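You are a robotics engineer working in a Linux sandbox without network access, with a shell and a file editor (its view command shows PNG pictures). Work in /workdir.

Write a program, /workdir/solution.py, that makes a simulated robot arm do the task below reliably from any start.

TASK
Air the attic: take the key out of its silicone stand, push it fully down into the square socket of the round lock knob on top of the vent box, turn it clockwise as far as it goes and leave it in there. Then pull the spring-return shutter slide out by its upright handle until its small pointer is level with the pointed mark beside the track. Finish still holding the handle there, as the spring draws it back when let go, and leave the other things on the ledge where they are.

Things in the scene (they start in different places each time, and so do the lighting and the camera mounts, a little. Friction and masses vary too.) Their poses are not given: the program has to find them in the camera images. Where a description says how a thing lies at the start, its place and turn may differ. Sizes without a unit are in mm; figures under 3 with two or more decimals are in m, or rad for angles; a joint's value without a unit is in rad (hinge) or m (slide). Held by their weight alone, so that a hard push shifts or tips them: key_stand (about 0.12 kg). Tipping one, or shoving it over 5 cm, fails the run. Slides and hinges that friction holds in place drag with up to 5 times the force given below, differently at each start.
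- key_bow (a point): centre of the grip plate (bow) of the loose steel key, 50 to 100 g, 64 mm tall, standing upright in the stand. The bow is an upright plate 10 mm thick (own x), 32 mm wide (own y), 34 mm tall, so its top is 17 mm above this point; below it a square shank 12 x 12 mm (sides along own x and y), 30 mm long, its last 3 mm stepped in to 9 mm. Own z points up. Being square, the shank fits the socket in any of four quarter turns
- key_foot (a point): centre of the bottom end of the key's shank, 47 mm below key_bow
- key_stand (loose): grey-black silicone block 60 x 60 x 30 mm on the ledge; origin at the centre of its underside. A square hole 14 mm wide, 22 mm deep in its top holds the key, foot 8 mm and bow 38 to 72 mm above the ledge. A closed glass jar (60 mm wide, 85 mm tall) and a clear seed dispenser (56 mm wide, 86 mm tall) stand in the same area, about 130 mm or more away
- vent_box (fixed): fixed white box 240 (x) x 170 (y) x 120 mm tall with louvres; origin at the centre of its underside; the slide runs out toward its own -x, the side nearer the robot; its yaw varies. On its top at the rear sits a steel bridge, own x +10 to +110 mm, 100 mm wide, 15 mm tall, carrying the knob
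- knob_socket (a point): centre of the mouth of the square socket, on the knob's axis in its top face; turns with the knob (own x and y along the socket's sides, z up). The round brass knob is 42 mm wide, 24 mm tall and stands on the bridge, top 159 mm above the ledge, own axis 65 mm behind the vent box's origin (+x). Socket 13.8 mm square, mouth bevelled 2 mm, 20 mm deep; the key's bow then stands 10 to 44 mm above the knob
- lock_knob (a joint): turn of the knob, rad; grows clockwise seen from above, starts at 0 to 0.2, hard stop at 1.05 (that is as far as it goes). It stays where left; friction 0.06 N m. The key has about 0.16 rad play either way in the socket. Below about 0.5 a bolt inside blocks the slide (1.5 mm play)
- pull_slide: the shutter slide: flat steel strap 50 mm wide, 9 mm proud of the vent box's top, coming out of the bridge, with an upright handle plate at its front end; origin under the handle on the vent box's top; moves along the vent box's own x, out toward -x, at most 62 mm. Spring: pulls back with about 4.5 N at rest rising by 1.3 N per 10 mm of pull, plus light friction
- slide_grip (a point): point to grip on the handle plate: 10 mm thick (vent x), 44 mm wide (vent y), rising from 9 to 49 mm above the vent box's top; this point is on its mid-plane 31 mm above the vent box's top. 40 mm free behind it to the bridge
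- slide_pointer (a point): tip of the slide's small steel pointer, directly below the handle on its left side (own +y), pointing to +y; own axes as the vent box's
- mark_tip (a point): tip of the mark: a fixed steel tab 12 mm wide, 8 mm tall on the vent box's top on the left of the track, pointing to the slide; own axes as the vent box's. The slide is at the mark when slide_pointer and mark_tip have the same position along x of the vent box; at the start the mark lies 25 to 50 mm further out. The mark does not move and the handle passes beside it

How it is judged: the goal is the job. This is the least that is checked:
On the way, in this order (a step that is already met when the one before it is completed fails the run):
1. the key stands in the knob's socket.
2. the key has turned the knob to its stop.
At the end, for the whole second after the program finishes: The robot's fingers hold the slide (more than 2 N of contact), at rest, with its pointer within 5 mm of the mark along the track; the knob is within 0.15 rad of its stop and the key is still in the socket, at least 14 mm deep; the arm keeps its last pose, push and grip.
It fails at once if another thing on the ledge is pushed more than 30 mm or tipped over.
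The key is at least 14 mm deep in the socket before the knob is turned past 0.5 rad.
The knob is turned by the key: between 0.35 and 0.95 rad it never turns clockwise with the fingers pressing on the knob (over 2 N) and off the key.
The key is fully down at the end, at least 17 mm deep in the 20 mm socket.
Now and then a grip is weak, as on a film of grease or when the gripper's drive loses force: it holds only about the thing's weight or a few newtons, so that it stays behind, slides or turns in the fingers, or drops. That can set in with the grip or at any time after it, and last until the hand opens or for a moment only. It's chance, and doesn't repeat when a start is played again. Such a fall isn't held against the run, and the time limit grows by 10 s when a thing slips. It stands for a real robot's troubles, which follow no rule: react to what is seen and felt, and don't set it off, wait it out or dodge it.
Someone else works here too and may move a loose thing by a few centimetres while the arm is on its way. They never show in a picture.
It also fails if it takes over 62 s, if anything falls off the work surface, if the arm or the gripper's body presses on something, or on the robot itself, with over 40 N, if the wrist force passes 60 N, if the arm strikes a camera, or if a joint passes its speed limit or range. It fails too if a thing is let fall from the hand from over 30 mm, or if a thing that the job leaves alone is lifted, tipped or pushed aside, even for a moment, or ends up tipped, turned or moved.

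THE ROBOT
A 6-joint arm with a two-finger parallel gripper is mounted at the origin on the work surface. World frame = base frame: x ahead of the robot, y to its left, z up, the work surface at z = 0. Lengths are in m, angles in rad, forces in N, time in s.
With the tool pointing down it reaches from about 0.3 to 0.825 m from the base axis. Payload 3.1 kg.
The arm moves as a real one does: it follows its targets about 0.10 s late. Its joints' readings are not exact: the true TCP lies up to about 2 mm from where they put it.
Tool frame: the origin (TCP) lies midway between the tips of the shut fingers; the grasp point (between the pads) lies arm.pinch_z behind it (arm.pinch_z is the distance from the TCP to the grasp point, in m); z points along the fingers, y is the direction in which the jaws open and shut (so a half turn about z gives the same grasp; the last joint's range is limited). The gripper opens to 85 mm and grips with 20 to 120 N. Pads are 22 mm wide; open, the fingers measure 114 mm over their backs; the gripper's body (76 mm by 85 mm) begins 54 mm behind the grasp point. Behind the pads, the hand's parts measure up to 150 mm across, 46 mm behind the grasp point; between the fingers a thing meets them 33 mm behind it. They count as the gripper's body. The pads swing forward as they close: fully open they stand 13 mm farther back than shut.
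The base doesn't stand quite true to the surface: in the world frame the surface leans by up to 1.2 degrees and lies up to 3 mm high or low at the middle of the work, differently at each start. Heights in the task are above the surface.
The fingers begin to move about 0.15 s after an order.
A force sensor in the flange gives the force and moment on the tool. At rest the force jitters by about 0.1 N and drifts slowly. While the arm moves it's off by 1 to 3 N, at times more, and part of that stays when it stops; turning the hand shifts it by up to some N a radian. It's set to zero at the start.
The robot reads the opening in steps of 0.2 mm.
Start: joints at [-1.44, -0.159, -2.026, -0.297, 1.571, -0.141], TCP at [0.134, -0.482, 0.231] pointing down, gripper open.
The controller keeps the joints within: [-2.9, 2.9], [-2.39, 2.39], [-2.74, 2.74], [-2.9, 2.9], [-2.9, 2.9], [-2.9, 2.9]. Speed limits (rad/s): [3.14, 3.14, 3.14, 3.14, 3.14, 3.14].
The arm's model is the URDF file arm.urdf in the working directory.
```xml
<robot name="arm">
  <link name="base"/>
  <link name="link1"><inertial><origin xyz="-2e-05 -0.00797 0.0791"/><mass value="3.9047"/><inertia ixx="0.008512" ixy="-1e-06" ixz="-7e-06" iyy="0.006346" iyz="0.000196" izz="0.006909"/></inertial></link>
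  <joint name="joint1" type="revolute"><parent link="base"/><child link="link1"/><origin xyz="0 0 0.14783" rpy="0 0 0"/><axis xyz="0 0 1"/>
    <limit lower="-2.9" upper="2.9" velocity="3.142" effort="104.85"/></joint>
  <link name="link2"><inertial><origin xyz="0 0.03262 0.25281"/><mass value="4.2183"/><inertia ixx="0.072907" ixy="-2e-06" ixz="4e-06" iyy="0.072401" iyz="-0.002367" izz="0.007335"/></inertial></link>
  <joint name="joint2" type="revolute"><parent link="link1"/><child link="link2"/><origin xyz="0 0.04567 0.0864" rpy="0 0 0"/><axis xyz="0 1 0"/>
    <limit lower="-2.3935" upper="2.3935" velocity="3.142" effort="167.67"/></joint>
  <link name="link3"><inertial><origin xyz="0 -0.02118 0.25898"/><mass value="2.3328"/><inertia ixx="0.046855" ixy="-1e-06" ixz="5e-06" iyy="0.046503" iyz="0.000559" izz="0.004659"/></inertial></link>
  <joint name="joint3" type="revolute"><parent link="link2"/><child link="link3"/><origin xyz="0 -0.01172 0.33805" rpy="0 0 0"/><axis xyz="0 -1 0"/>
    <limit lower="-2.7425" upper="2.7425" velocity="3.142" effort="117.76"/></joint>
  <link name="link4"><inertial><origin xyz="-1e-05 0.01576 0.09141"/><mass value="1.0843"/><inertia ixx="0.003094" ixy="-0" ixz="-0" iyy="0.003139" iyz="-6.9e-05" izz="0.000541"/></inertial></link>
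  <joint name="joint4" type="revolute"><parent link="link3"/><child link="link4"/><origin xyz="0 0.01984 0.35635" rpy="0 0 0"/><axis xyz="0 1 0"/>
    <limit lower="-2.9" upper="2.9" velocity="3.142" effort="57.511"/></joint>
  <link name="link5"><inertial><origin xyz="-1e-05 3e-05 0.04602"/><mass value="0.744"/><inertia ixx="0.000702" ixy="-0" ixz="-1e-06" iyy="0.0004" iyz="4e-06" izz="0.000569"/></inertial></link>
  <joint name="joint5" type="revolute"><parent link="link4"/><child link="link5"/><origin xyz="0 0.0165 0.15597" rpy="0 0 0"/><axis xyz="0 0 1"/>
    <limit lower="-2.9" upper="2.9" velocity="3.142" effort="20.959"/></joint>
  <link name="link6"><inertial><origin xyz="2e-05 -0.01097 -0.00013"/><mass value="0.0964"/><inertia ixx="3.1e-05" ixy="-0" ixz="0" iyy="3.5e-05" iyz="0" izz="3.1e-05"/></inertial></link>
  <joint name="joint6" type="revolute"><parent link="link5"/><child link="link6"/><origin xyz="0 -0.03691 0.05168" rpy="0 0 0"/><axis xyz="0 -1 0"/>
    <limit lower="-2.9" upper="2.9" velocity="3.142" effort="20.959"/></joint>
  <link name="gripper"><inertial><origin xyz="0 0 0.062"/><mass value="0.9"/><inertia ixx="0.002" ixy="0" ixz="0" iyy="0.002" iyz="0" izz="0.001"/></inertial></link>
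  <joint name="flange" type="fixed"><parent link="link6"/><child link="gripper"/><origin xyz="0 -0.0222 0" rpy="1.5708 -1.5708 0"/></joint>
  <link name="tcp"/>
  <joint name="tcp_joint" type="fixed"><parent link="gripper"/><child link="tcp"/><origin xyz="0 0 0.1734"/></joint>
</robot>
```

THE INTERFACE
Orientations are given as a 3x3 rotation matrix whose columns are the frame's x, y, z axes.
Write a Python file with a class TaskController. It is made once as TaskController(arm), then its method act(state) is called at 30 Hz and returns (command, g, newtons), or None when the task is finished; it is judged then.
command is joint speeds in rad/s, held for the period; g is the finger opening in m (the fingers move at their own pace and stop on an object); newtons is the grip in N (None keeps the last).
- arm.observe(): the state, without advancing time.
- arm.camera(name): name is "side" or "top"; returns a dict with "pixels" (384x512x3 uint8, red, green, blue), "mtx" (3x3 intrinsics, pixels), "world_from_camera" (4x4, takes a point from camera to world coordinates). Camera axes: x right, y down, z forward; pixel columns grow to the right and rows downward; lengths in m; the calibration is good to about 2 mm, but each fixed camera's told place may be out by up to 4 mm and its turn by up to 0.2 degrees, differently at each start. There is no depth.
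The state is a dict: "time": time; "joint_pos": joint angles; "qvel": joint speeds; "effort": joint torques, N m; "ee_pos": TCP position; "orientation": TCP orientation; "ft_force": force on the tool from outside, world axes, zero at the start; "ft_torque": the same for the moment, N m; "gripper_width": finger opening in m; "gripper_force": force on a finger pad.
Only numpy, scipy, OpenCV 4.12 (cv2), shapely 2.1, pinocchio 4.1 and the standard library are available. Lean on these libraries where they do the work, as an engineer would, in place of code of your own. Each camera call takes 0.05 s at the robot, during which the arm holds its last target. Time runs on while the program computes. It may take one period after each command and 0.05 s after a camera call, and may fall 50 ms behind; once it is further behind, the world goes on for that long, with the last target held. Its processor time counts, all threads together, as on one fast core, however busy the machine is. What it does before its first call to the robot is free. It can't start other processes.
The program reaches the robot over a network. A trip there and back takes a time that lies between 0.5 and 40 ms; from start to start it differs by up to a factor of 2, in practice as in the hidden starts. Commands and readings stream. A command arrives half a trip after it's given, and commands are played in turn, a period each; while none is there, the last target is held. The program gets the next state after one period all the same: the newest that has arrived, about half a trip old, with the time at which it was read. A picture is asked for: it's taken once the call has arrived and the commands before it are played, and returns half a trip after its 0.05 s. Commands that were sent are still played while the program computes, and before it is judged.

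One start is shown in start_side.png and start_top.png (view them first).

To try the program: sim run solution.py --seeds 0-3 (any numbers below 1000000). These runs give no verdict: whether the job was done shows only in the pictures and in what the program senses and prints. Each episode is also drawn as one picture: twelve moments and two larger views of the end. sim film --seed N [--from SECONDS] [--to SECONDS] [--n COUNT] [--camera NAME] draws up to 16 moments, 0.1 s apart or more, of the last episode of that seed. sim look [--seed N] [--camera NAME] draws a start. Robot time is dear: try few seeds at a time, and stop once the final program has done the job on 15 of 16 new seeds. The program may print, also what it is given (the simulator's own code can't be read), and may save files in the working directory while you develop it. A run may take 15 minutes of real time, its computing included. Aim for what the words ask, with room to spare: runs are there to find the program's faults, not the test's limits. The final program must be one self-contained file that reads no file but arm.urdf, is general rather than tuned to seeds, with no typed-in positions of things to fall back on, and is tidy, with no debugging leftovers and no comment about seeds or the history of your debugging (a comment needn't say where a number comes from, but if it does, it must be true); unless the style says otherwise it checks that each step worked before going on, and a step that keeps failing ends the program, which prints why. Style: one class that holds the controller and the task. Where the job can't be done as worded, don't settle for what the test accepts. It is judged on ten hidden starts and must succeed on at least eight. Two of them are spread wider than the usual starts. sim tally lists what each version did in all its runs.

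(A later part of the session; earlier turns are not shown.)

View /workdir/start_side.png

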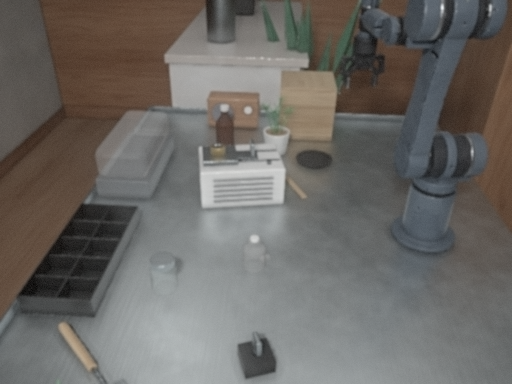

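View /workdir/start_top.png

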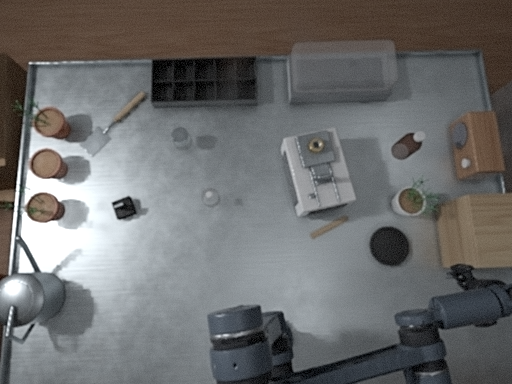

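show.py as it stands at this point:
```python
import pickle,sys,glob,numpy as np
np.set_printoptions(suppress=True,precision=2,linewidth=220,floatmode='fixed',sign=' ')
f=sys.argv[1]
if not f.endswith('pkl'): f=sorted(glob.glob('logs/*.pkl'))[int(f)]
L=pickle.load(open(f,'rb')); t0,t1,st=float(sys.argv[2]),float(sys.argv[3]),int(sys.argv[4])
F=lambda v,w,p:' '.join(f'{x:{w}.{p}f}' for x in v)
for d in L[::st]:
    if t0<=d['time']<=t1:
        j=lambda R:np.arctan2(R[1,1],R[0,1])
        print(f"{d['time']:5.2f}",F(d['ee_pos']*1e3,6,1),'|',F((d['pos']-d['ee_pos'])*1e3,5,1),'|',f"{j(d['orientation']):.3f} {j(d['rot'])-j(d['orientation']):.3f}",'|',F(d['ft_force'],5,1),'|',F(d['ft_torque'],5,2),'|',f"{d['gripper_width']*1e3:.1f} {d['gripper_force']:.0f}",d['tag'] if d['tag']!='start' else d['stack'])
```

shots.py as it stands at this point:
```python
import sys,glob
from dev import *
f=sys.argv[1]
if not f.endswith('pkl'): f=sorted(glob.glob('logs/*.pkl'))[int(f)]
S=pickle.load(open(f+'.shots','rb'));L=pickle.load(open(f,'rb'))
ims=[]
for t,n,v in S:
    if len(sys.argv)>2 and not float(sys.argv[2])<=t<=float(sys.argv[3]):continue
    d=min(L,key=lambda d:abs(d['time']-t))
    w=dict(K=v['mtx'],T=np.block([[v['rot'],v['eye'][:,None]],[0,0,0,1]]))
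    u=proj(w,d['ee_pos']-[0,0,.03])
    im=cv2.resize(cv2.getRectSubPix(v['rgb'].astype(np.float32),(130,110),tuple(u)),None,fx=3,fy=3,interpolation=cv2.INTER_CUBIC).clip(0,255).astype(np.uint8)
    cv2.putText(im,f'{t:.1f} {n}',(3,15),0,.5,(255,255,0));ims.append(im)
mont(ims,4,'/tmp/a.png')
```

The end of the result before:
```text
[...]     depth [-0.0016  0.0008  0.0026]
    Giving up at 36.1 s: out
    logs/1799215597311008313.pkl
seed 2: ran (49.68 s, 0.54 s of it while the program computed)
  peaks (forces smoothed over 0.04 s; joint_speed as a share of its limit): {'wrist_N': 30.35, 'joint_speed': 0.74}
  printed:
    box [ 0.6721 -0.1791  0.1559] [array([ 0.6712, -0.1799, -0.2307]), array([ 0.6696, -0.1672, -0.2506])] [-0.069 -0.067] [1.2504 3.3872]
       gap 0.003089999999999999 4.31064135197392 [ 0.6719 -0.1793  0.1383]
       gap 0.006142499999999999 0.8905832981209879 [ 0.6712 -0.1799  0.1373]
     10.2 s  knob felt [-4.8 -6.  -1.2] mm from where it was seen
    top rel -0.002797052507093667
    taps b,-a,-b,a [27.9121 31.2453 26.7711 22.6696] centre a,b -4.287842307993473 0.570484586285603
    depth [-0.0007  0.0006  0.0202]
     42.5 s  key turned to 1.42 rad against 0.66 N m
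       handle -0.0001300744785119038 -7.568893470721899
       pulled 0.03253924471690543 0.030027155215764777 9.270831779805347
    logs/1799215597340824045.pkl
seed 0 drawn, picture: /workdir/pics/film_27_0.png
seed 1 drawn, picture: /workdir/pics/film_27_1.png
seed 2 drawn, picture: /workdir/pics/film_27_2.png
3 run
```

```bash
cd /workdir; python show.py logs/1799215597311008313.pkl 34.4 36.2 1; python show.py logs/1799215597323787826.pkl 34.2 50 3 | cut -c1-130; python shots.py logs/1799215597311008313.pkl 15 60; cp /tmp/a.png /tmp/b.png; python shots.py logs/1799215597323787826.pkl 15 60; python -c "
import cv2,numpy as np;cv2.imwrite('/tmp/a.png',np.vstack([cv2.imread('/tmp/b.png'),cv2.imread('/tmp/a.png')]))"
```

View /tmp/a.png

```text
34.41  560.9 -141.5  201.1 |   0.2   0.1   0.4 | -1.401 0.000 |   1.2   6.6  -0.5 |  0.04 -0.01  0.11 | 9.1 54 insert_key/press/wait
34.44  560.9 -141.5  201.1 |   0.2   0.1   0.4 | -1.401 0.000 |   1.5   6.4  -0.3 |  0.04 -0.00  0.11 | 9.1 54 insert_key/press/wait
34.48  560.9 -141.5  201.1 |   0.2   0.1   0.4 | -1.401 0.000 |   1.6   6.5  -0.7 |  0.04 -0.01  0.11 | 9.1 54 insert_key/press/wait
34.51  560.9 -141.5  201.1 |   0.2   0.1   0.0 | -1.401 0.000 |   1.6   6.5  -0.5 |  0.04 -0.00  0.11 | 9.1 54 insert_key/press
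34.54  560.9 -141.5  201.1 |   0.2   0.1  -0.3 | -1.401 0.000 |   1.6   6.6  -0.5 |  0.05 -0.01  0.12 | 9.1 54 insert_key/press
34.58  560.9 -141.5  201.1 |   0.2   0.1  -0.7 | -1.401 0.000 |   1.5   6.4  -0.2 |  0.04 -0.01  0.11 | 9.1 54 insert_key/press
34.61  560.9 -141.5  201.1 |   0.1   0.2  -1.1 | -1.401 0.000 |   1.5   6.2  -0.3 |  0.04 -0.01  0.11 | 9.1 54 insert_key/press
34.64  560.9 -141.5  200.9 |   0.1   0.2  -1.4 | -1.401 0.000 |   1.8   6.5  -0.3 |  0.04 -0.01  0.11 | 9.1 54 insert_key/press
34.67  560.9 -141.5  200.8 |   0.1   0.2  -1.6 | -1.401 0.000 |   1.2   6.2  -0.3 |  0.04 -0.01  0.11 | 9.1 54 insert_key/press
34.71  560.9 -141.5  200.6 |   0.2   0.2  -1.9 | -1.401 0.000 |   1.1   5.9  -0.6 |  0.05 -0.01  0.11 | 9.1 54 insert_key/press
34.74  560.9 -141.5  200.5 |   0.1   0.2  -2.2 | -1.401 0.000 |   1.4   6.6  -0.7 |  0.04 -0.00  0.11 | 9.1 54 insert_key/press
34.77  560.9 -141.5  200.4 |   0.1   0.2  -2.4 | -1.401 0.000 |   1.6   6.4  -0.6 |  0.04 -0.01  0.11 | 9.1 54 insert_key/press
34.81  561.0 -141.5  200.3 |   0.1   0.2  -2.7 | -1.401 0.000 |   1.8   6.6  -0.7 |  0.04 -0.00  0.10 | 9.1 54 insert_key/press
34.84  561.0 -141.5  200.2 |   0.1   0.2  -3.0 | -1.401 0.000 |   1.5   6.0  -0.5 |  0.04 -0.01  0.11 | 9.1 54 insert_key/press
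34.88  561.0 -141.5  200.0 |   0.1   0.2  -3.3 | -1.401 0.000 |   1.8   6.1  -0.5 |  0.05 -0.01  0.12 | 9.1 54 insert_key/press
34.91  561.0 -141.5  199.9 |   0.0   0.2  -3.5 | -1.401 0.000 |   1.5   6.3  -0.4 |  0.04 -0.00  0.11 | 9.1 54 insert_key/press
34.94  561.0 -141.5  199.8 |   0.0   0.2  -3.8 | -1.401 0.000 |   1.4   6.1  -0.4 |  0.05  0.01  0.11 | 9.1 54 insert_key/press
34.98  561.1 -141.6  199.5 |  -0.1   0.2  -4.0 | -1.401 0.000 |   1.7   6.2   0.4 |  0.04 -0.01  0.11 | 9.1 54 insert_key/press
35.01  561.1 -141.6  199.0 |  -0.1   0.2  -3.8 | -1.401 0.000 |   1.0   5.6   0.0 |  0.04 -0.00  0.11 | 9.1 54 insert_key/press
35.04  561.0 -141.5  198.2 |   0.0   0.2  -3.4 | -1.401 0.000 |   1.5   6.2  -0.8 |  0.04 -0.00  0.11 | 9.1 54 insert_key/press
35.08  561.0 -141.5  197.4 |   0.1   0.2  -3.1 | -1.401 0.000 |   1.2   6.3  -0.7 |  0.05 -0.00  0.11 | 9.1 54 insert_key/press
35.11  560.9 -141.5  196.7 |   0.1   0.2  -2.7 | -1.401 0.000 |   1.3   6.5  -0.1 |  0.04 -0.01  0.12 | 9.1 54 insert_key/press
35.14  560.9 -141.5  196.1 |   0.1   0.2  -2.5 | -1.401 0.000 |   1.6   6.5  -0.2 |  0.04 -0.01  0.12 | 9.1 54 insert_key/press
35.17  560.9 -141.5  195.4 |   0.1   0.2  -2.3 | -1.401 0.000 |   1.5   6.2  -0.1 |  0.04 -0.01  0.11 | 9.1 54 insert_key/press
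35.21  560.9 -141.5  194.8 |   0.2   0.1  -2.0 | -1.401 0.000 |   1.0   6.4  -0.4 |  0.04 -0.02  0.11 | 9.1 54 insert_key/press
35.24  560.9 -141.5  194.2 |   0.2   0.2  -1.9 | -1.401 0.000 |   0.9   6.4  -0.3 |  0.03 -0.01  0.11 | 9.1 54 insert_key/press
35.27  560.9 -141.5  193.7 |   0.2   0.1  -1.7 | -1.401 0.000 |   1.2   6.5  -0.3 |  0.04  0.00  0.11 | 9.1 54 insert_key/press
35.31  560.9 -141.5  193.1 |   0.2   0.1  -1.6 | -1.401 0.000 |   1.4   6.3  -0.4 |  0.05 -0.01  0.11 | 9.1 54 insert_key/press
35.34  560.9 -141.5  192.6 |   0.2   0.2  -1.5 | -1.401 0.000 |   1.3   6.2  -0.4 |  0.04 -0.00  0.10 | 9.1 54 insert_key/press
35.38  560.9 -141.5  192.1 |   0.2   0.2  -1.4 | -1.401 0.000 |   1.4   6.5  -0.4 |  0.04 -0.01  0.10 | 9.1 54 insert_key/press
35.41  560.9 -141.5  191.7 |   0.2   0.1  -1.3 | -1.401 0.000 |   1.3   6.5   0.4 |  0.05  0.02  0.10 | 9.1 54 insert_key/press
35.44  561.0 -141.5  191.5 |   0.0   0.2  -1.5 | -1.401 0.000 |   0.9   6.3   1.6 |  0.06  0.08  0.10 | 9.1 54 insert_key/press
35.48  561.2 -141.6  191.4 |  -0.1   0.3  -1.8 | -1.401 0.000 |   0.8   6.4   2.3 |  0.04  0.04  0.11 | 9.1 54 insert_key/press
35.51  561.3 -141.6  191.2 |  -0.3   0.3  -2.1 | -1.401 0.000 |   0.3   6.2   3.4 |  0.07  0.13  0.10 | 9.1 54 insert_key/press
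35.54  561.5 -141.7  191.1 |  -0.4   0.4  -2.4 | -1.401 0.000 |   0.2   6.5   4.3 |  0.09  0.21  0.11 | 9.1 54 insert_key/press
35.58  561.7 -141.8  191.1 |  -0.6   0.4  -2.7 | -1.401 0.000 |  -0.3   6.8   5.9 |  0.11  0.28  0.10 | 9.1 55 insert_key/press
35.61  561.8 -141.8  191.0 |  -0.8   0.5  -3.1 | -1.401 0.000 |  -0.4   6.5   7.3 |  0.11  0.30  0.10 | 9.1 55 insert_key/press
35.64  562.0 -141.9  191.0 |  -0.9   0.6  -3.4 | -1.401 0.000 |  -0.4   6.7   8.6 |  0.11  0.29  0.10 | 9.1 55 insert_key/press
35.67  562.2 -142.0  191.0 |  -1.1   0.7  -3.8 | -1.401 0.000 |  -0.7   6.9   9.6 |  0.13  0.31  0.11 | 9.1 55 insert_key/press
35.71  562.4 -142.1  191.0 |  -1.3   0.7  -3.8 | -1.401 0.000 |  -1.4   6.9  11.4 |  0.20  0.49  0.11 | 9.1 55 insert_key/wait
35.74  562.5 -142.1  191.0 |  -1.5   0.8  -3.8 | -1.401 0.000 |  -2.8   7.7  12.5 |  0.29  0.76  0.10 | 9.1 56 insert_key/wait
35.77  562.6 -142.1  191.0 |  -1.6   0.8  -3.8 | -1.401 0.000 |  -3.7   8.1  13.6 |  0.36  0.95  0.10 | 9.1 56 insert_key/wait
35.81  562.6 -142.1  190.9 |  -1.6   0.8  -3.8 | -1.401 0.000 |  -3.8   8.3  14.2 |  0.40  1.03  0.10 | 9.1 56 insert_key/wait
35.84  562.7 -142.1  190.9 |  -1.6   0.8  -3.8 | -1.401 0.000 |  -4.1   8.4  13.9 |  0.40  1.05  0.10 | 9.1 56 insert_key/wait
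35.88  562.7 -142.2  190.9 |  -1.6   0.8  -3.8 | -1.401 0.000 |  -4.1   8.4  14.4 |  0.41  1.07  0.10 | 9.1 56 insert_key/wait
35.91  562.7 -142.1  190.9 |  -1.6   0.8  -3.8 | -1.401 -0.000 |  -4.3   8.3  14.4 |  0.41  1.08  0.10 | 9.1 56 insert_key/wait
35.94  562.7 -142.1  190.9 |  -1.6   0.8  -3.8 | -1.401 -0.000 |  -4.3   8.6  14.5 |  0.41  1.06  0.10 | 9.1 56 insert_key/wait
35.98  562.7 -142.1  191.0 |  -1.6   0.8  -3.8 | -1.401 -0.000 |  -4.0   8.5  14.0 |  0.41  1.06  0.10 | 9.1 56 insert_key/wait
36.01  562.7 -142.1  190.9 |  -1.6   0.8  -3.8 | -1.401 -0.000 |  -4.6   8.4  13.9 |  0.40  1.06  0.10 | 9.1 56 insert_key/wait
36.04  562.7 -142.1  190.9 |  -1.6   0.8  -3.8 | -1.400 -0.000 |  -4.3   8.4  14.1 |  0.39  1.05  0.10 | 9.1 56 insert_key/wait
36.08  562.7 -142.1  190.9 |  -1.6   0.8  -3.8 | -1.400 -0.000 |  -3.9   8.3  14.4 |  0.39  1.04  0.11 | 9.1 56 insert_key/wait
36.11  562.7 -142.1  191.0 |  -1.6   0.8  -3.8 | -1.400 -0.000 |  -4.0   8.1  14.0 |  0.39  1.03  0.10 | 9.1 56 
34.26  574.0  -88.3  200.1 |   0.1   0.3   0.2 | -1.955 -0.000 |  -6.1  -2.0  -0.3 | -0.05  0.21  0.04 | 9.2 53 insert_key/press/w
34.51  573.9  -88.1  199.9 |   0.1   0.0   0.4 | -1.955 -0.000 |  -5.7  -2.2  -0.5 | -0.05  0.20  0.03 | 9.2 53 insert_key/press/w
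34.61  573.9  -88.1  199.9 |   0.1   0.0   0.0 | -1.955 -0.000 |  -5.8  -1.9  -0.5 | -0.05  0.20  0.03 | 9.2 53 insert_key/press
34.71  574.0  -88.1  199.8 |   0.1   0.0  -1.1 | -1.955 -0.000 |  -5.7  -2.0  -0.2 | -0.05  0.20  0.03 | 9.2 53 insert_key/press
34.81  574.0  -88.1  199.4 |   0.1   0.0  -1.9 | -1.955 -0.000 |  -5.4  -1.8  -0.5 | -0.05  0.20  0.03 | 9.2 53 insert_key/press
34.91  574.0  -88.1  199.0 |   0.1   0.1  -2.7 | -1.955 -0.000 |  -5.8  -1.7  -0.4 | -0.04  0.20  0.04 | 9.2 53 insert_key/press
35.01  574.1  -87.9  198.7 |  -0.0  -0.1  -3.6 | -1.955 -0.000 |  -5.6  -1.8  -0.9 | -0.04  0.20  0.04 | 9.2 53 insert_key/press
35.11  574.2  -88.0  197.7 |  -0.1  -0.0  -3.8 | -1.955 -0.000 |  -5.1  -1.6  -0.7 | -0.03  0.20  0.03 | 9.2 53 insert_key/press
35.21  574.0  -87.9  195.4 |   0.1  -0.1  -2.7 | -1.955 -0.000 |  -6.1  -1.4  -0.5 | -0.03  0.22  0.04 | 9.2 53 insert_key/press
35.31  574.0  -87.9  193.5 |   0.1  -0.1  -2.0 | -1.955 -0.000 |  -7.0  -1.4   0.3 | -0.04  0.21  0.03 | 9.2 53 insert_key/press
35.41  574.0  -87.9  191.9 |   0.1  -0.1  -1.6 | -1.955 -0.000 |  -6.2  -1.6  -0.5 | -0.05  0.21  0.03 | 9.2 53 insert_key/press
35.51  574.0  -87.9  190.4 |   0.1  -0.1  -1.3 | -1.955 -0.000 |  -6.0  -1.8  -0.3 | -0.05  0.22  0.04 | 9.2 53 insert_key/press
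35.61  573.9  -87.9  189.1 |   0.1  -0.1  -1.2 | -1.955 -0.000 |  -6.3  -2.0  -0.5 | -0.05  0.21  0.03 | 9.2 53 insert_key/press
35.71  573.9  -87.9  187.8 |   0.1  -0.1  -1.1 | -1.955 -0.000 |  -6.2  -1.6  -0.5 | -0.03  0.22  0.04 | 9.2 53 insert_key/press
35.81  573.9  -87.9  186.6 |   0.1  -0.1  -1.1 | -1.955 -0.000 |  -6.0  -1.2  -0.3 | -0.04  0.22  0.05 | 9.2 53 insert_key/press
35.91  573.9  -87.9  185.3 |   0.1  -0.1  -1.0 | -1.955 -0.000 |  -6.4  -2.0  -0.4 | -0.04  0.22  0.04 | 9.2 53 insert_key/press
36.01  573.9  -87.9  184.1 |   0.1  -0.1  -1.0 | -1.955 -0.000 |  -6.2  -1.4   0.4 | -0.03  0.21  0.04 | 9.2 53 insert_key/press
36.11  573.9  -87.9  182.9 |   0.1  -0.1  -1.0 | -1.955 -0.000 |  -6.1  -1.5   0.1 | -0.04  0.21  0.03 | 9.2 53 insert_key/press
36.21  573.9  -87.9  181.7 |   0.1  -0.1  -1.0 | -1.955 -0.000 |  -5.9  -2.0  -0.2 | -0.03  0.19  0.03 | 9.2 53 insert_key/press
36.31  573.9  -87.9  180.5 |   0.1  -0.1  -1.0 | -1.955 -0.000 |  -5.9  -1.5  -0.2 | -0.03  0.21  0.04 | 9.2 53 insert_key/press
36.41  573.9  -87.9  179.3 |   0.1  -0.1  -1.0 | -1.955 -0.000 |  -6.4  -1.0  -1.0 | -0.03  0.22  0.04 | 9.2 53 insert_key/press
36.51  573.9  -87.9  178.1 |   0.1  -0.1  -1.0 | -1.955 -0.000 |  -5.9  -1.5  -0.5 | -0.03  0.21  0.04 | 9.2 53 insert_key/press
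36.61  573.9  -87.9  176.9 |   0.1  -0.1  -1.0 | -1.955 -0.000 |  -6.2  -1.2  -0.6 | -0.03  0.21  0.04 | 9.2 53 insert_key/press
36.71  573.9  -87.9  175.7 |   0.1  -0.1  -1.0 | -1.955 -0.000 |  -6.5  -1.3  -0.5 | -0.03  0.22  0.04 | 9.2 53 insert_key/press
36.81  573.9  -87.9  174.5 |   0.1  -0.1  -1.0 | -1.955 -0.000 |  -6.2  -1.7  -0.3 | -0.03  0.22  0.04 | 9.2 53 insert_key/press
36.91  573.9  -87.9  173.3 |   0.1  -0.1  -1.0 | -1.955 -0.000 |  -5.4  -1.3  -0.5 | -0.03  0.20  0.04 | 9.2 53 insert_key/press
37.01  574.1  -88.0  172.4 |  -0.0  -0.1  -1.3 | -1.955 -0.000 |  -5.6  -1.2   0.9 | -0.02  0.25  0.04 | 9.2 53 insert_key/press
37.11  574.7  -88.1  172.3 |  -0.6   0.1  -2.4 | -1.955 -0.000 |  -7.2  -1.6   4.9 |  0.02  0.46  0.03 | 9.2 53 insert_key/press
37.21  575.0  -88.2  172.2 |  -0.9   0.2  -3.1 | -1.955 -0.000 | -12.8  -0.1  12.1 |  0.33  1.75 -0.00 | 9.2 55 insert_key/wait
37.31  575.1  -88.2  172.2 |  -1.1   0.2  -3.1 | -1.955 -0.000 | -16.4   1.0  16.1 |  0.56  2.51 -0.02 | 9.2 55 insert_key/wait
37.41  575.2  -88.2  172.2 |  -1.1   0.2  -3.1 | -1.955 -0.000 | -16.9   1.4  16.3 |  0.57  2.61 -0.02 | 9.2 55 insert_key/wait
37.51  575.2  -88.2  172.2 |  -1.1   0.2  -3.1 | -1.955 -0.000 | -17.1   1.2  16.2 |  0.57  2.62 -0.03 | 9.2 55 insert_key/wait
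37.61  575.2  -88.2  172.2 |  -1.1   0.2  -3.1 | -1.955 -0.000 | -17.3   1.0  16.4 |  0.58  2.61 -0.01 | 9.2 55 insert_key/set_fin
37.87  575.2  -88.2  172.2 |  -1.1   0.2  -3.1 | -1.955 -0.000 | -17.3   1.1  16.2 |  0.57  2.61 -0.02 | 9.2 55 insert_key/set_fin
37.97  574.7  -88.1  170.3 |  -0.6   0.1  -1.2 | -1.955 0.000 |  -5.5  -1.4  -0.5 | -0.03  0.18  0.04 | 15.2 0 insert_key/set_fing
38.07  574.0  -87.8  168.8 |   0.4  -0.4   0.8 | -1.955 -0.000 |  -6.2  -1.0   0.5 | -0.02  0.19  0.04 | 23.9 0 turn_key/move
38.17  573.9  -87.9  168.3 |   3.1  -1.9   4.5 | -1.955 -0.000 |  -6.0  -1.8   0.3 | -0.04  0.21  0.04 | 23.9 0 turn_key/move
38.27  574.2  -88.0  168.0 |   4.6  -2.9   7.2 | -1.955 -0.000 |  -5.9  -1.4  -1.3 | -0.05  0.21  0.04 | 23.9 0 turn_key/move
38.37  577.4  -89.0  172.4 |   1.5  -1.8   2.8 | -1.955 -0.000 |  -5.6  -2.1   0.9 | -0.05  0.20  0.03 | 23.9 0 turn_key/grip_plat
38.47  578.3  -89.3  173.6 |   0.7  -1.6   1.6 | -1.955 -0.000 |  -6.0  -1.6  -0.2 | -0.04  0.21  0.03 | 23.9 0 turn_key/grip_plat
38.57  578.5  -89.3  174.0 |   0.5  -1.5   1.3 | -1.955 -0.000 |  -6.0  -1.3  -0.0 | -0.04  0.21  0.03 | 13.2 0 turn_key/grip_plat
38.67  578.7  -89.3  174.2 |   0.3  -1.5   1.0 | -1.954 -0.001 |  -7.5  -0.8  -0.8 |  0.06  0.48  0.03 | 9.1 54 turn_key/grip_plat
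38.77  578.6  -89.6  174.2 |   0.4  -1.2   1.0 | -1.954 -0.054 |  -7.1  -0.4  -0.3 |  0.19  0.49  0.03 | 9.1 54 turn_key
38.87  578.5  -90.1  174.2 |   0.4  -0.8   1.0 | -1.994 -0.094 |  -6.8  -0.5  -0.9 |  0.05  0.32  0.04 | 9.1 54 turn_key
38.97  578.5  -90.0  174.2 |   0.5  -0.9   1.1 | -2.069 -0.100 |  -8.2   2.2  -0.1 |  0.47  0.86  0.05 | 9.1 54 turn_key
39.07  578.4  -89.7  174.1 |   0.6  -1.2   1.1 | -2.147 -0.101 | -10.8   4.0   2.0 |  0.86  1.36  0.07 | 9.1 54 turn_key
39.17  578.3  -89.6  174.1 |   0.6  -1.3   1.1 | -2.223 -0.105 | -12.7   5.2   3.2 |  1.09  1.73  0.22 | 9.1 54 turn_key
39.27  578.3  -89.5  174.1 |   0.6  -1.3   1.1 | -2.302 -0.106 | -11.2   4.8   2.7 |  1.08  1.63  0.30 | 9.1 54 turn_key
39.37  578.3  -89.5  174.1 |   0.6  -1.4   1.1 | -2.382 -0.106 | -10.1   5.4   3.2 |  1.15  1.45  0.31 | 9.1 54 turn_key
39.47  578.4  -89.5  174.1 |   0.6  -1.4   1.1 | -2.462 -0.106 |  -9.3   5.6   2.7 |  1.16  1.27  0.30 | 9.1 54 turn_key
39.57  578.4  -89.4  174.1 |   0.6  -1.4   1.1 | -2.542 -0.106 |  -7.3   5.9   1.9 |  1.20  1.09  0.30 | 9.1 54 turn_key
39.67  578.4  -89.4  174.1 |   0.5  -1.5   1.1 | -2.622 -0.106 |  -6.1   5.4   2.2 |  1.19  0.90  0.30 | 9.1 54 turn_key
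39.77  578.4  -89.4  174.1 |   0.5  -1.5   1.1 | -2.702 -0.106 |  -4.5   5.1   1.4 |  1.20  0.65  0.29 | 9.1 54 turn_key
39.87  578.5  -89.3  174.1 |   0.5  -1.5   1.1 | -2.782 -0.096 |  -2.4   5.3   0.8 |  1.21  0.40  0.30 | 9.1 54 turn_key
39.97  578.5  -89.3  174.2 |   0.4  -1.6   1.1 | -2.853 -0.076 |  -1.2   5.2  -0.2 |  1.17  0.14  0.29 | 9.1 54 turn_key
40.07  578.5  -89.3  174.2 |   0.4  -1.6   1.1 | -2.907 -0.058 |  -0.3   5.2  -0.9 |  1.16 -0.03  0.28 | 9.1 54 turn_key
40.17  578.5  -89.3  174.2 |   0.4  -1.6   1.1 | -2.947 -0.045 |   1.4   5.6  -0.2 |  1.16 -0.17  0.29 | 9.1 54 turn_key
40.27  578.6  -89.3  174.2 |   0.4  -1.6   1.1 | -2.977 -0.037 |   1.3   5.0  -0.4 |  1.13 -0.27  0.28 | 9.1 54 turn_key
40.37  578.6  -89.3  174.2 |   0.4  -1.6   1.1 | -2.999 -0.034 |   2.3   5.1  -0.6 |  1.13 -0.34  0.29 | 9.1 54 turn_key
40.47  578.6  -89.3  174.2 |   0.4  -1.6   1.1 | -3.019 -0.034 |   2.8   5.6  -0.8 |  1.15 -0.38  0.29 | 9.1 54 turn_key
40.57  578.6  -89.3  174.2 |   0.4  -1.6   1.1 | -3.039 -0.034 |   3.1   5.1  -0.9 |  1.14 -0.43  0.28 | 9.1 54 turn_key
40.67  578.6  -89.3  174.2 |   0.4  -1.6   1.1 | -3.059 -0.034 |   3.4   5.0  -0.9 |  1.14 -0.50  0.28 | 9.1 54 turn_key
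40.77  578.6  -89.3  174.2 |   0.4  -1.6   1.1 | -3.079 -0.034 |   3.3   4.8  -1.2 |  1.12 -0.55  0.29 | 9.1 53 turn_key
40.87  578.6  -89.3  174.2 |   0.3  -1.6   1.0 | -3.099 -0.034 |   3.5   5.4  -1.4 |  1.10 -0.61  0.29 | 9.1 53 turn_key
40.97  578.6  -89.3  174.2 |   0.3  -1.6   1.0 | -3.119 6.249 |   4.3   4.4  -1.5 |  1.09 -0.69  0.29 | 9.1 53 turn_key
41.07  578.6  -89.3  174.2 |   0.3  -1.6   1.0 | -3.139 6.249 |   4.9   4.3  -1.5 |  1.08 -0.75  0.29 | 9.1 53 turn_key
41.17  578.6  -89.3  174.2 |   0.3  -1.6   1.0 | 3.124 -0.034 |   5.5   4.3  -2.2 |  1.06 -0.83  0.29 | 9.1 53 turn_key
41.27  578.6  -89.3  174.2 |   0.3  -1.6   1.0 | 3.105 -0.034 |   5.7   4.1  -1.9 |  1.04 -0.82  0.39 | 9.1 54 turn_key
41.37  578.6  -89.3  174.2 |   0.3  -1.6   1.0 | 3.085 -0.035 |   5.5   4.0  -2.3 |  1.04 -0.84  0.48 | 9.1 54 turn_key
41.47  578.6  -89.3  174.2 |   0.3  -1.6   1.0 | 3.065 -0.035 |   6.2   3.8  -2.0 |  1.00 -0.88  0.55 | 9.1 54 turn_key
41.57  578.6  -89.3  174.2 |   0.3  -1.6   1.0 | 3.045 -0.035 |   6.5   3.6  -1.7 |  0.97 -0.97  0.52 | 9.1 54 turn_key
41.67  578.6  -89.3  174.2 |   0.3  -1.6   1.0 | 3.026 -0.023 |   6.2   3.6  -2.1 |  0.96 -0.89  0.70 | 9.1 54 turn_key/wait
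41.77  578.7  -89.2  174.2 |   0.3  -1.6   1.0 | 3.016 -0.013 |   6.7   4.1  -2.3 |  1.00 -1.13  0.56 | 9.1 54 turn_key/wait
41.87  578.7  -89.2  174.2 |   0.3  -1.6   1.0 | 3.015 -0.001 |   7.0   4.0  -2.3 |  1.00 -1.15  0.56 | 9.1 54 turn_key/move
41.97  578.6  -89.2  174.2 |   0.3  -1.6   1.0 | 3.022 0.083 |   6.5   3.3  -2.2 |  0.99 -0.97  0.59 | 9.1 54 turn_key/move
42.07  578.6  -89.3  174.2 |   0.3  -1.6   1.0 | 3.096 -6.143 |   5.8   5.2  -0.9 |  1.10 -0.72  0.18 | 9.1 53 turn_key/move
42.17  578.5  -89.4  174.2 |   0.4  -1.4   1.0 | -3.071 0.084 |   2.2   3.7  -0.2 |  0.98 -0.19  0.02 | 9.1 54 turn_key/move
42.27  578.4  -89.7  174.2 |   0.5  -1.2   1.1 | -3.000 0.015 |  -0.4   3.0   0.9 |  0.71  0.25  0.01 | 9.1 54 turn_key/set_finger
42.37  578.4  -89.8  174.2 |   0.5  -1.1   1.1 | -2.985 -0.000 |  -0.6   2.6   0.5 |  0.64  0.23  0.02 | 9.1 54 turn_key/set_finge
42.47  578.4  -91.0  174.5 |   0.5   0.2   0.8 | -2.984 -0.001 |   0.6  -0.4  -0.1 | -0.01 -0.03 -0.00 | 20.0 0 turn_key/set_finge
42.57  578.7  -91.1  174.8 |   0.3   0.3   0.5 | -2.984 -0.001 |   0.3  -0.2  -0.1 |  0.01 -0.02 -0.00 | 34.6 0 pull_slide/travel
42.67  578.7  -91.1  174.8 |   0.3   0.2   5.7 | -2.984 -0.001 |   0.4  -0.2  -0.1 |  0.01  0.00  0.01 | 36.0 0 pull_slide/travel
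42.77  578.4  -91.0  176.1 |   0.5   0.2  18.1 | -2.984 -0.001 |   1.4   0.1  -1.2 |  0.02 -0.06  0.01 | 36.0 0 pull_slide/travel
42.87  578.2  -90.9  186.6 |   0.8   0.1  22.5 | -2.984 -0.001 |   1.3   0.7  -1.9 |  0.01 -0.01 -0.00 | 36.0 0 pull_slide/travel
42.97  579.3  -91.2  202.8 |  -0.3   0.4  13.8 | -2.984 -0.001 |   0.6   1.2   0.0 |  0.02 -0.02  0.01 | 36.0 0 pull_slide/travel
43.07  579.6  -91.3  213.0 |  -3.3   1.3   4.3 | -2.984 -0.013 |   0.8   0.2   0.9 |  0.00 -0.02 -0.01 | 36.0 0 pull_slide/travel
43.17  578.0  -90.9  216.4 | -12.6   4.3   0.8 | -2.994 -0.054 |   2.8   0.6  -1.2 |  0.01 -0.13  0.00 | 36.0 0 pull_slide/travel
43.27  569.4  -88.8  219.3 | -23.3   8.2  -2.1 | -3.039 -0.098 |   2.5  -1.0   0.2 | -0.01 -0.10  0.01 | 36.0 0 pull_slide/travel
43.37  551.1  -83.6  218.8 | -28.4   9.8  -1.6 | -3.121 6.160 |   2.5   0.1  -0.7 | -0.00 -0.09  0.00 | 36.0 0 pull_slide/travel
43.47  528.9  -77.2  219.6 | -27.4   9.4  -2.4 | 3.060 -0.118 |   3.3  -1.1  -0.8 | -0.01 -0.08 -0.01 | 36.0 0 pull_slide/travel
43.57  508.4  -71.1  221.1 | -20.6   7.0  -3.9 | 2.964 -0.084 |   3.4  -0.9  -0.6 | -0.02 -0.06  0.00 | 36.0 0 pull_slide/travel
43.67  493.3  -66.8  221.4 | -10.2   3.9  -4.2 | 2.896 -0.037 |   3.4  -2.0   0.0 | -0.02 -0.05  0.00 | 36.0 0 pull_slide/travel
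43.77  486.8  -64.9  221.4 |  -3.8   2.1  -8.7 | 2.865 -0.008 |   3.1  -1.6   1.0 | -0.02 -0.08  0.01 | 36.0 0 pull_slide/travel
43.87  483.4  -64.0  215.7 |  -0.5   1.2 -15.7 | 2.858 -0.001 |   2.4  -2.3  -0.3 | -0.03 -0.07  0.01 | 36.0 0 pull_slide/travel
43.97  483.5  -64.1  206.0 |  -0.6   1.2 -18.5 | 2.857 0.001 |   3.3  -1.5   1.9 | -0.05 -0.12 -0.00 | 36.0 0 pull_slide/travel
44.07  482.7  -63.8  192.5 |   0.3   1.0  -9.2 | 2.857 0.001 |   3.3  -2.2  -0.9 | -0.05 -0.11  0.00 | 36.0 0 pull_slide/travel
44.27  483.0  -63.9  185.0 |  -0.1   1.1  -2.5 | 2.856 0.001 |   3.1  -1.2   0.1 | -0.03 -0.11  0.01 | 36.0 0 pull_slide/move
44.37  483.2  -63.9  183.9 |  -0.3   1.1  -8.8 | 2.856 0.002 |   2.6  -1.3   0.2 | -0.04 -0.09  0.01 | 36.0 0 pull_slide/move
44.47  483.5  -63.8  177.7 |  -0.5   1.0 -17.0 | 2.856 0.001 |   3.5  -1.0   0.7 | -0.04 -0.11  0.00 | 36.0 0 pull_slide/move
44.57  483.1  -63.5  164.0 |  -0.2   0.7 -17.7 | 2.857 0.001 |   2.8  -1.2   0.2 | -0.05 -0.10  0.00 | 36.0 0 pull_slide/move
44.67  482.5  -63.3  148.9 |   0.4   0.5  -9.9 | 2.857 0.001 |   3.9  -1.5  -0.2 | -0.02 -0.11  0.01 | 36.0 0 pull_slide/move
44.77  482.1  -63.2  139.6 |   0.9   0.3  -1.3 | 2.857 0.001 |   3.2  -1.4  -0.9 | -0.04 -0.11  0.00 | 36.0 0 pull_slide/settle
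44.87  482.6  -63.3  138.1 |   0.3   0.5   0.1 | 2.857 0.001 |   3.3  -1.8  -0.1 | -0.05 -0.11 -0.00 | 36.0 0 pull_slide/settle
44.97  483.0  -63.3  138.4 |  -0.0   0.4  -0.1 | 2.857 0.000 |   3.4  -1.8  -0.5 | -0.05 -0.12  0.01 | 36.0 0 pull_slide/grip_plat
45.07  482.9  -63.0  138.3 |   0.0   0.1  -0.0 | 2.858 -0.000 |   3.4  -1.6  -0.0 | -0.05 -0.11  0.00 | 36.0 0 pull_slide/grip_pla
45.17  482.9  -62.8  138.2 |   0.1   0.0   0.0 | 2.858 -0.000 |   3.1  -1.9  -0.4 | -0.05 -0.11  0.01 | 30.0 0 pull_slide/grip_pla
45.27  482.9  -62.8  138.2 |   0.1  -0.0   0.1 | 2.858 -0.000 |   3.1  -1.7  -0.0 | -0.05 -0.11 -0.00 | 15.2 0 pull_slide/grip_pla
45.37  482.6  -62.7  138.2 |   0.3  -0.1   0.0 | 2.854 0.003 |  -5.9   0.5   7.9 |  0.49  1.66  0.00 | 9.4 52 pull_slide/grip_plat
45.47  482.7  -62.8  138.2 |   0.3  -0.1   0.0 | 2.854 0.003 |  -8.5   0.9   9.5 |  0.58  2.16 -0.02 | 9.4 52 pull_slide/wait
45.57  482.7  -62.8  138.2 |   0.3  -0.1   0.0 | 2.854 0.003 |  -9.2   1.0  10.3 |  0.62  2.28 -0.01 | 9.4 52 pull_slide/wait
45.67  482.7  -62.8  138.2 |   0.3  -0.1   0.0 | 2.854 0.003 |  -8.9   1.4   9.9 |  0.62  2.22 -0.02 | 9.4 52 pull_slide/wait
45.77  482.7  -62.8  138.2 |   0.3  -0.1   0.0 | 2.854 0.003 |  -8.8   1.3   9.8 |  0.61  2.23 -0.01 | 9.4 52 pull_slide/move
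45.87  482.7  -62.8  138.2 |  -0.4   0.1   0.0 | 2.854 0.003 |  -8.5   1.2   9.8 |  0.61  2.23 -0.02 | 9.4 52 pull_slide/move
45.97  482.6  -62.8  138.2 |  -2.5   0.8   0.0 | 2.854 0.003 |  -4.4   0.1  11.7 |  0.45  1.52  0.00 | 9.4 52 pull_slide/move
46.07  482.0  -62.6  138.2 |  -5.8   1.7  -0.0 | 2.854 0.004 |   8.9  -2.5   5.9 | -0.07 -0.71  0.04 | 9.4 51 pull_slide/move
46.17  478.9  -61.6  138.3 |  -7.5   2.2  -0.0 | 2.854 0.004 |   9.3  -2.5   6.2 | -0.09 -0.73  0.02 | 9.4 51 pull_slide/move
46.27  474.4  -60.3  138.3 |  -8.1   2.3  -0.1 | 2.853 0.004 |  10.4  -2.6   4.7 | -0.07 -0.77  0.06 | 9.4 51 pull_slide/move
46.37  469.6  -58.8  138.4 |  -7.6   2.1  -0.1 | 2.853 0.004 |  10.6  -1.9   2.6 | -0.01 -0.82  0.06 | 9.4 51 pull_slide/move
46.47  465.3  -57.6  138.4 |  -6.1   1.7  -0.2 | 2.853 0.004 |  12.5  -1.2   1.0 |  0.06 -0.90  0.06 | 9.4 51 pull_slide/move
46.57  462.2  -56.6  138.4 |  -4.1   1.1  -0.2 | 2.853 0.004 |  11.9  -1.0   2.7 |  0.11 -0.98  0.07 | 9.4 51 pull_slide/move
46.67  460.8  -56.2  138.4 |  -2.8   0.7  -0.2 | 2.853 0.004 |  12.0  -1.0   2.4 |  0.14 -1.00  0.06 | 9.4 51 pull_slide/wait
46.77  460.5  -56.1  138.4 |  -2.5   0.6  -0.2 | 2.853 0.004 |  12.2  -1.2   2.2 |  0.17 -1.02  0.06 | 9.4 51 pull_slide/wait
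46.87  460.5  -56.1  138.4 |  -2.5   0.6  -0.2 | 2.853 0.004 |  12.4  -1.0   2.1 |  0.16 -1.02  0.07 | 9.4 51 pull_slide/wait
46.97  460.5  -56.1  138.4 |  -2.5   0.6  -0.2 | 2.853 0.004 |  12.3  -1.1   2.3 |  0.16 -1.02  0.06 | 9.4 51 pull_slide/wait
47.07  460.5  -56.1  138.4 |  -2.5   0.6  -0.2 | 2.853 0.004 |  12.3  -1.1   2.2 |  0.16 -1.02  0.06 | 9.4 51 pull_slide/wait
47.17  460.5  -56.1  138.5 |  -2.5   0.6  -0.2 | 2.853 0.004 |  12.3  -1.1   2.4 |  0.16 -1.02  0.06 | 9.4 51 pull_slide/wait
47.27  460.5  -56.1  138.4 |  -2.5   0.6  -0.2 | 2.853 0.004 |  12.4  -1.2   2.3 |  0.17 -1.01  0.07 | 9.4 51 pull_slide/wait
47.37  460.5  -56.1  138.4 |  -2.5   0.6  -0.2 | 2.853 0.004 |  12.4  -1.4   2.3 |  0.17 -1.01  0.06 | 9.4 51
```

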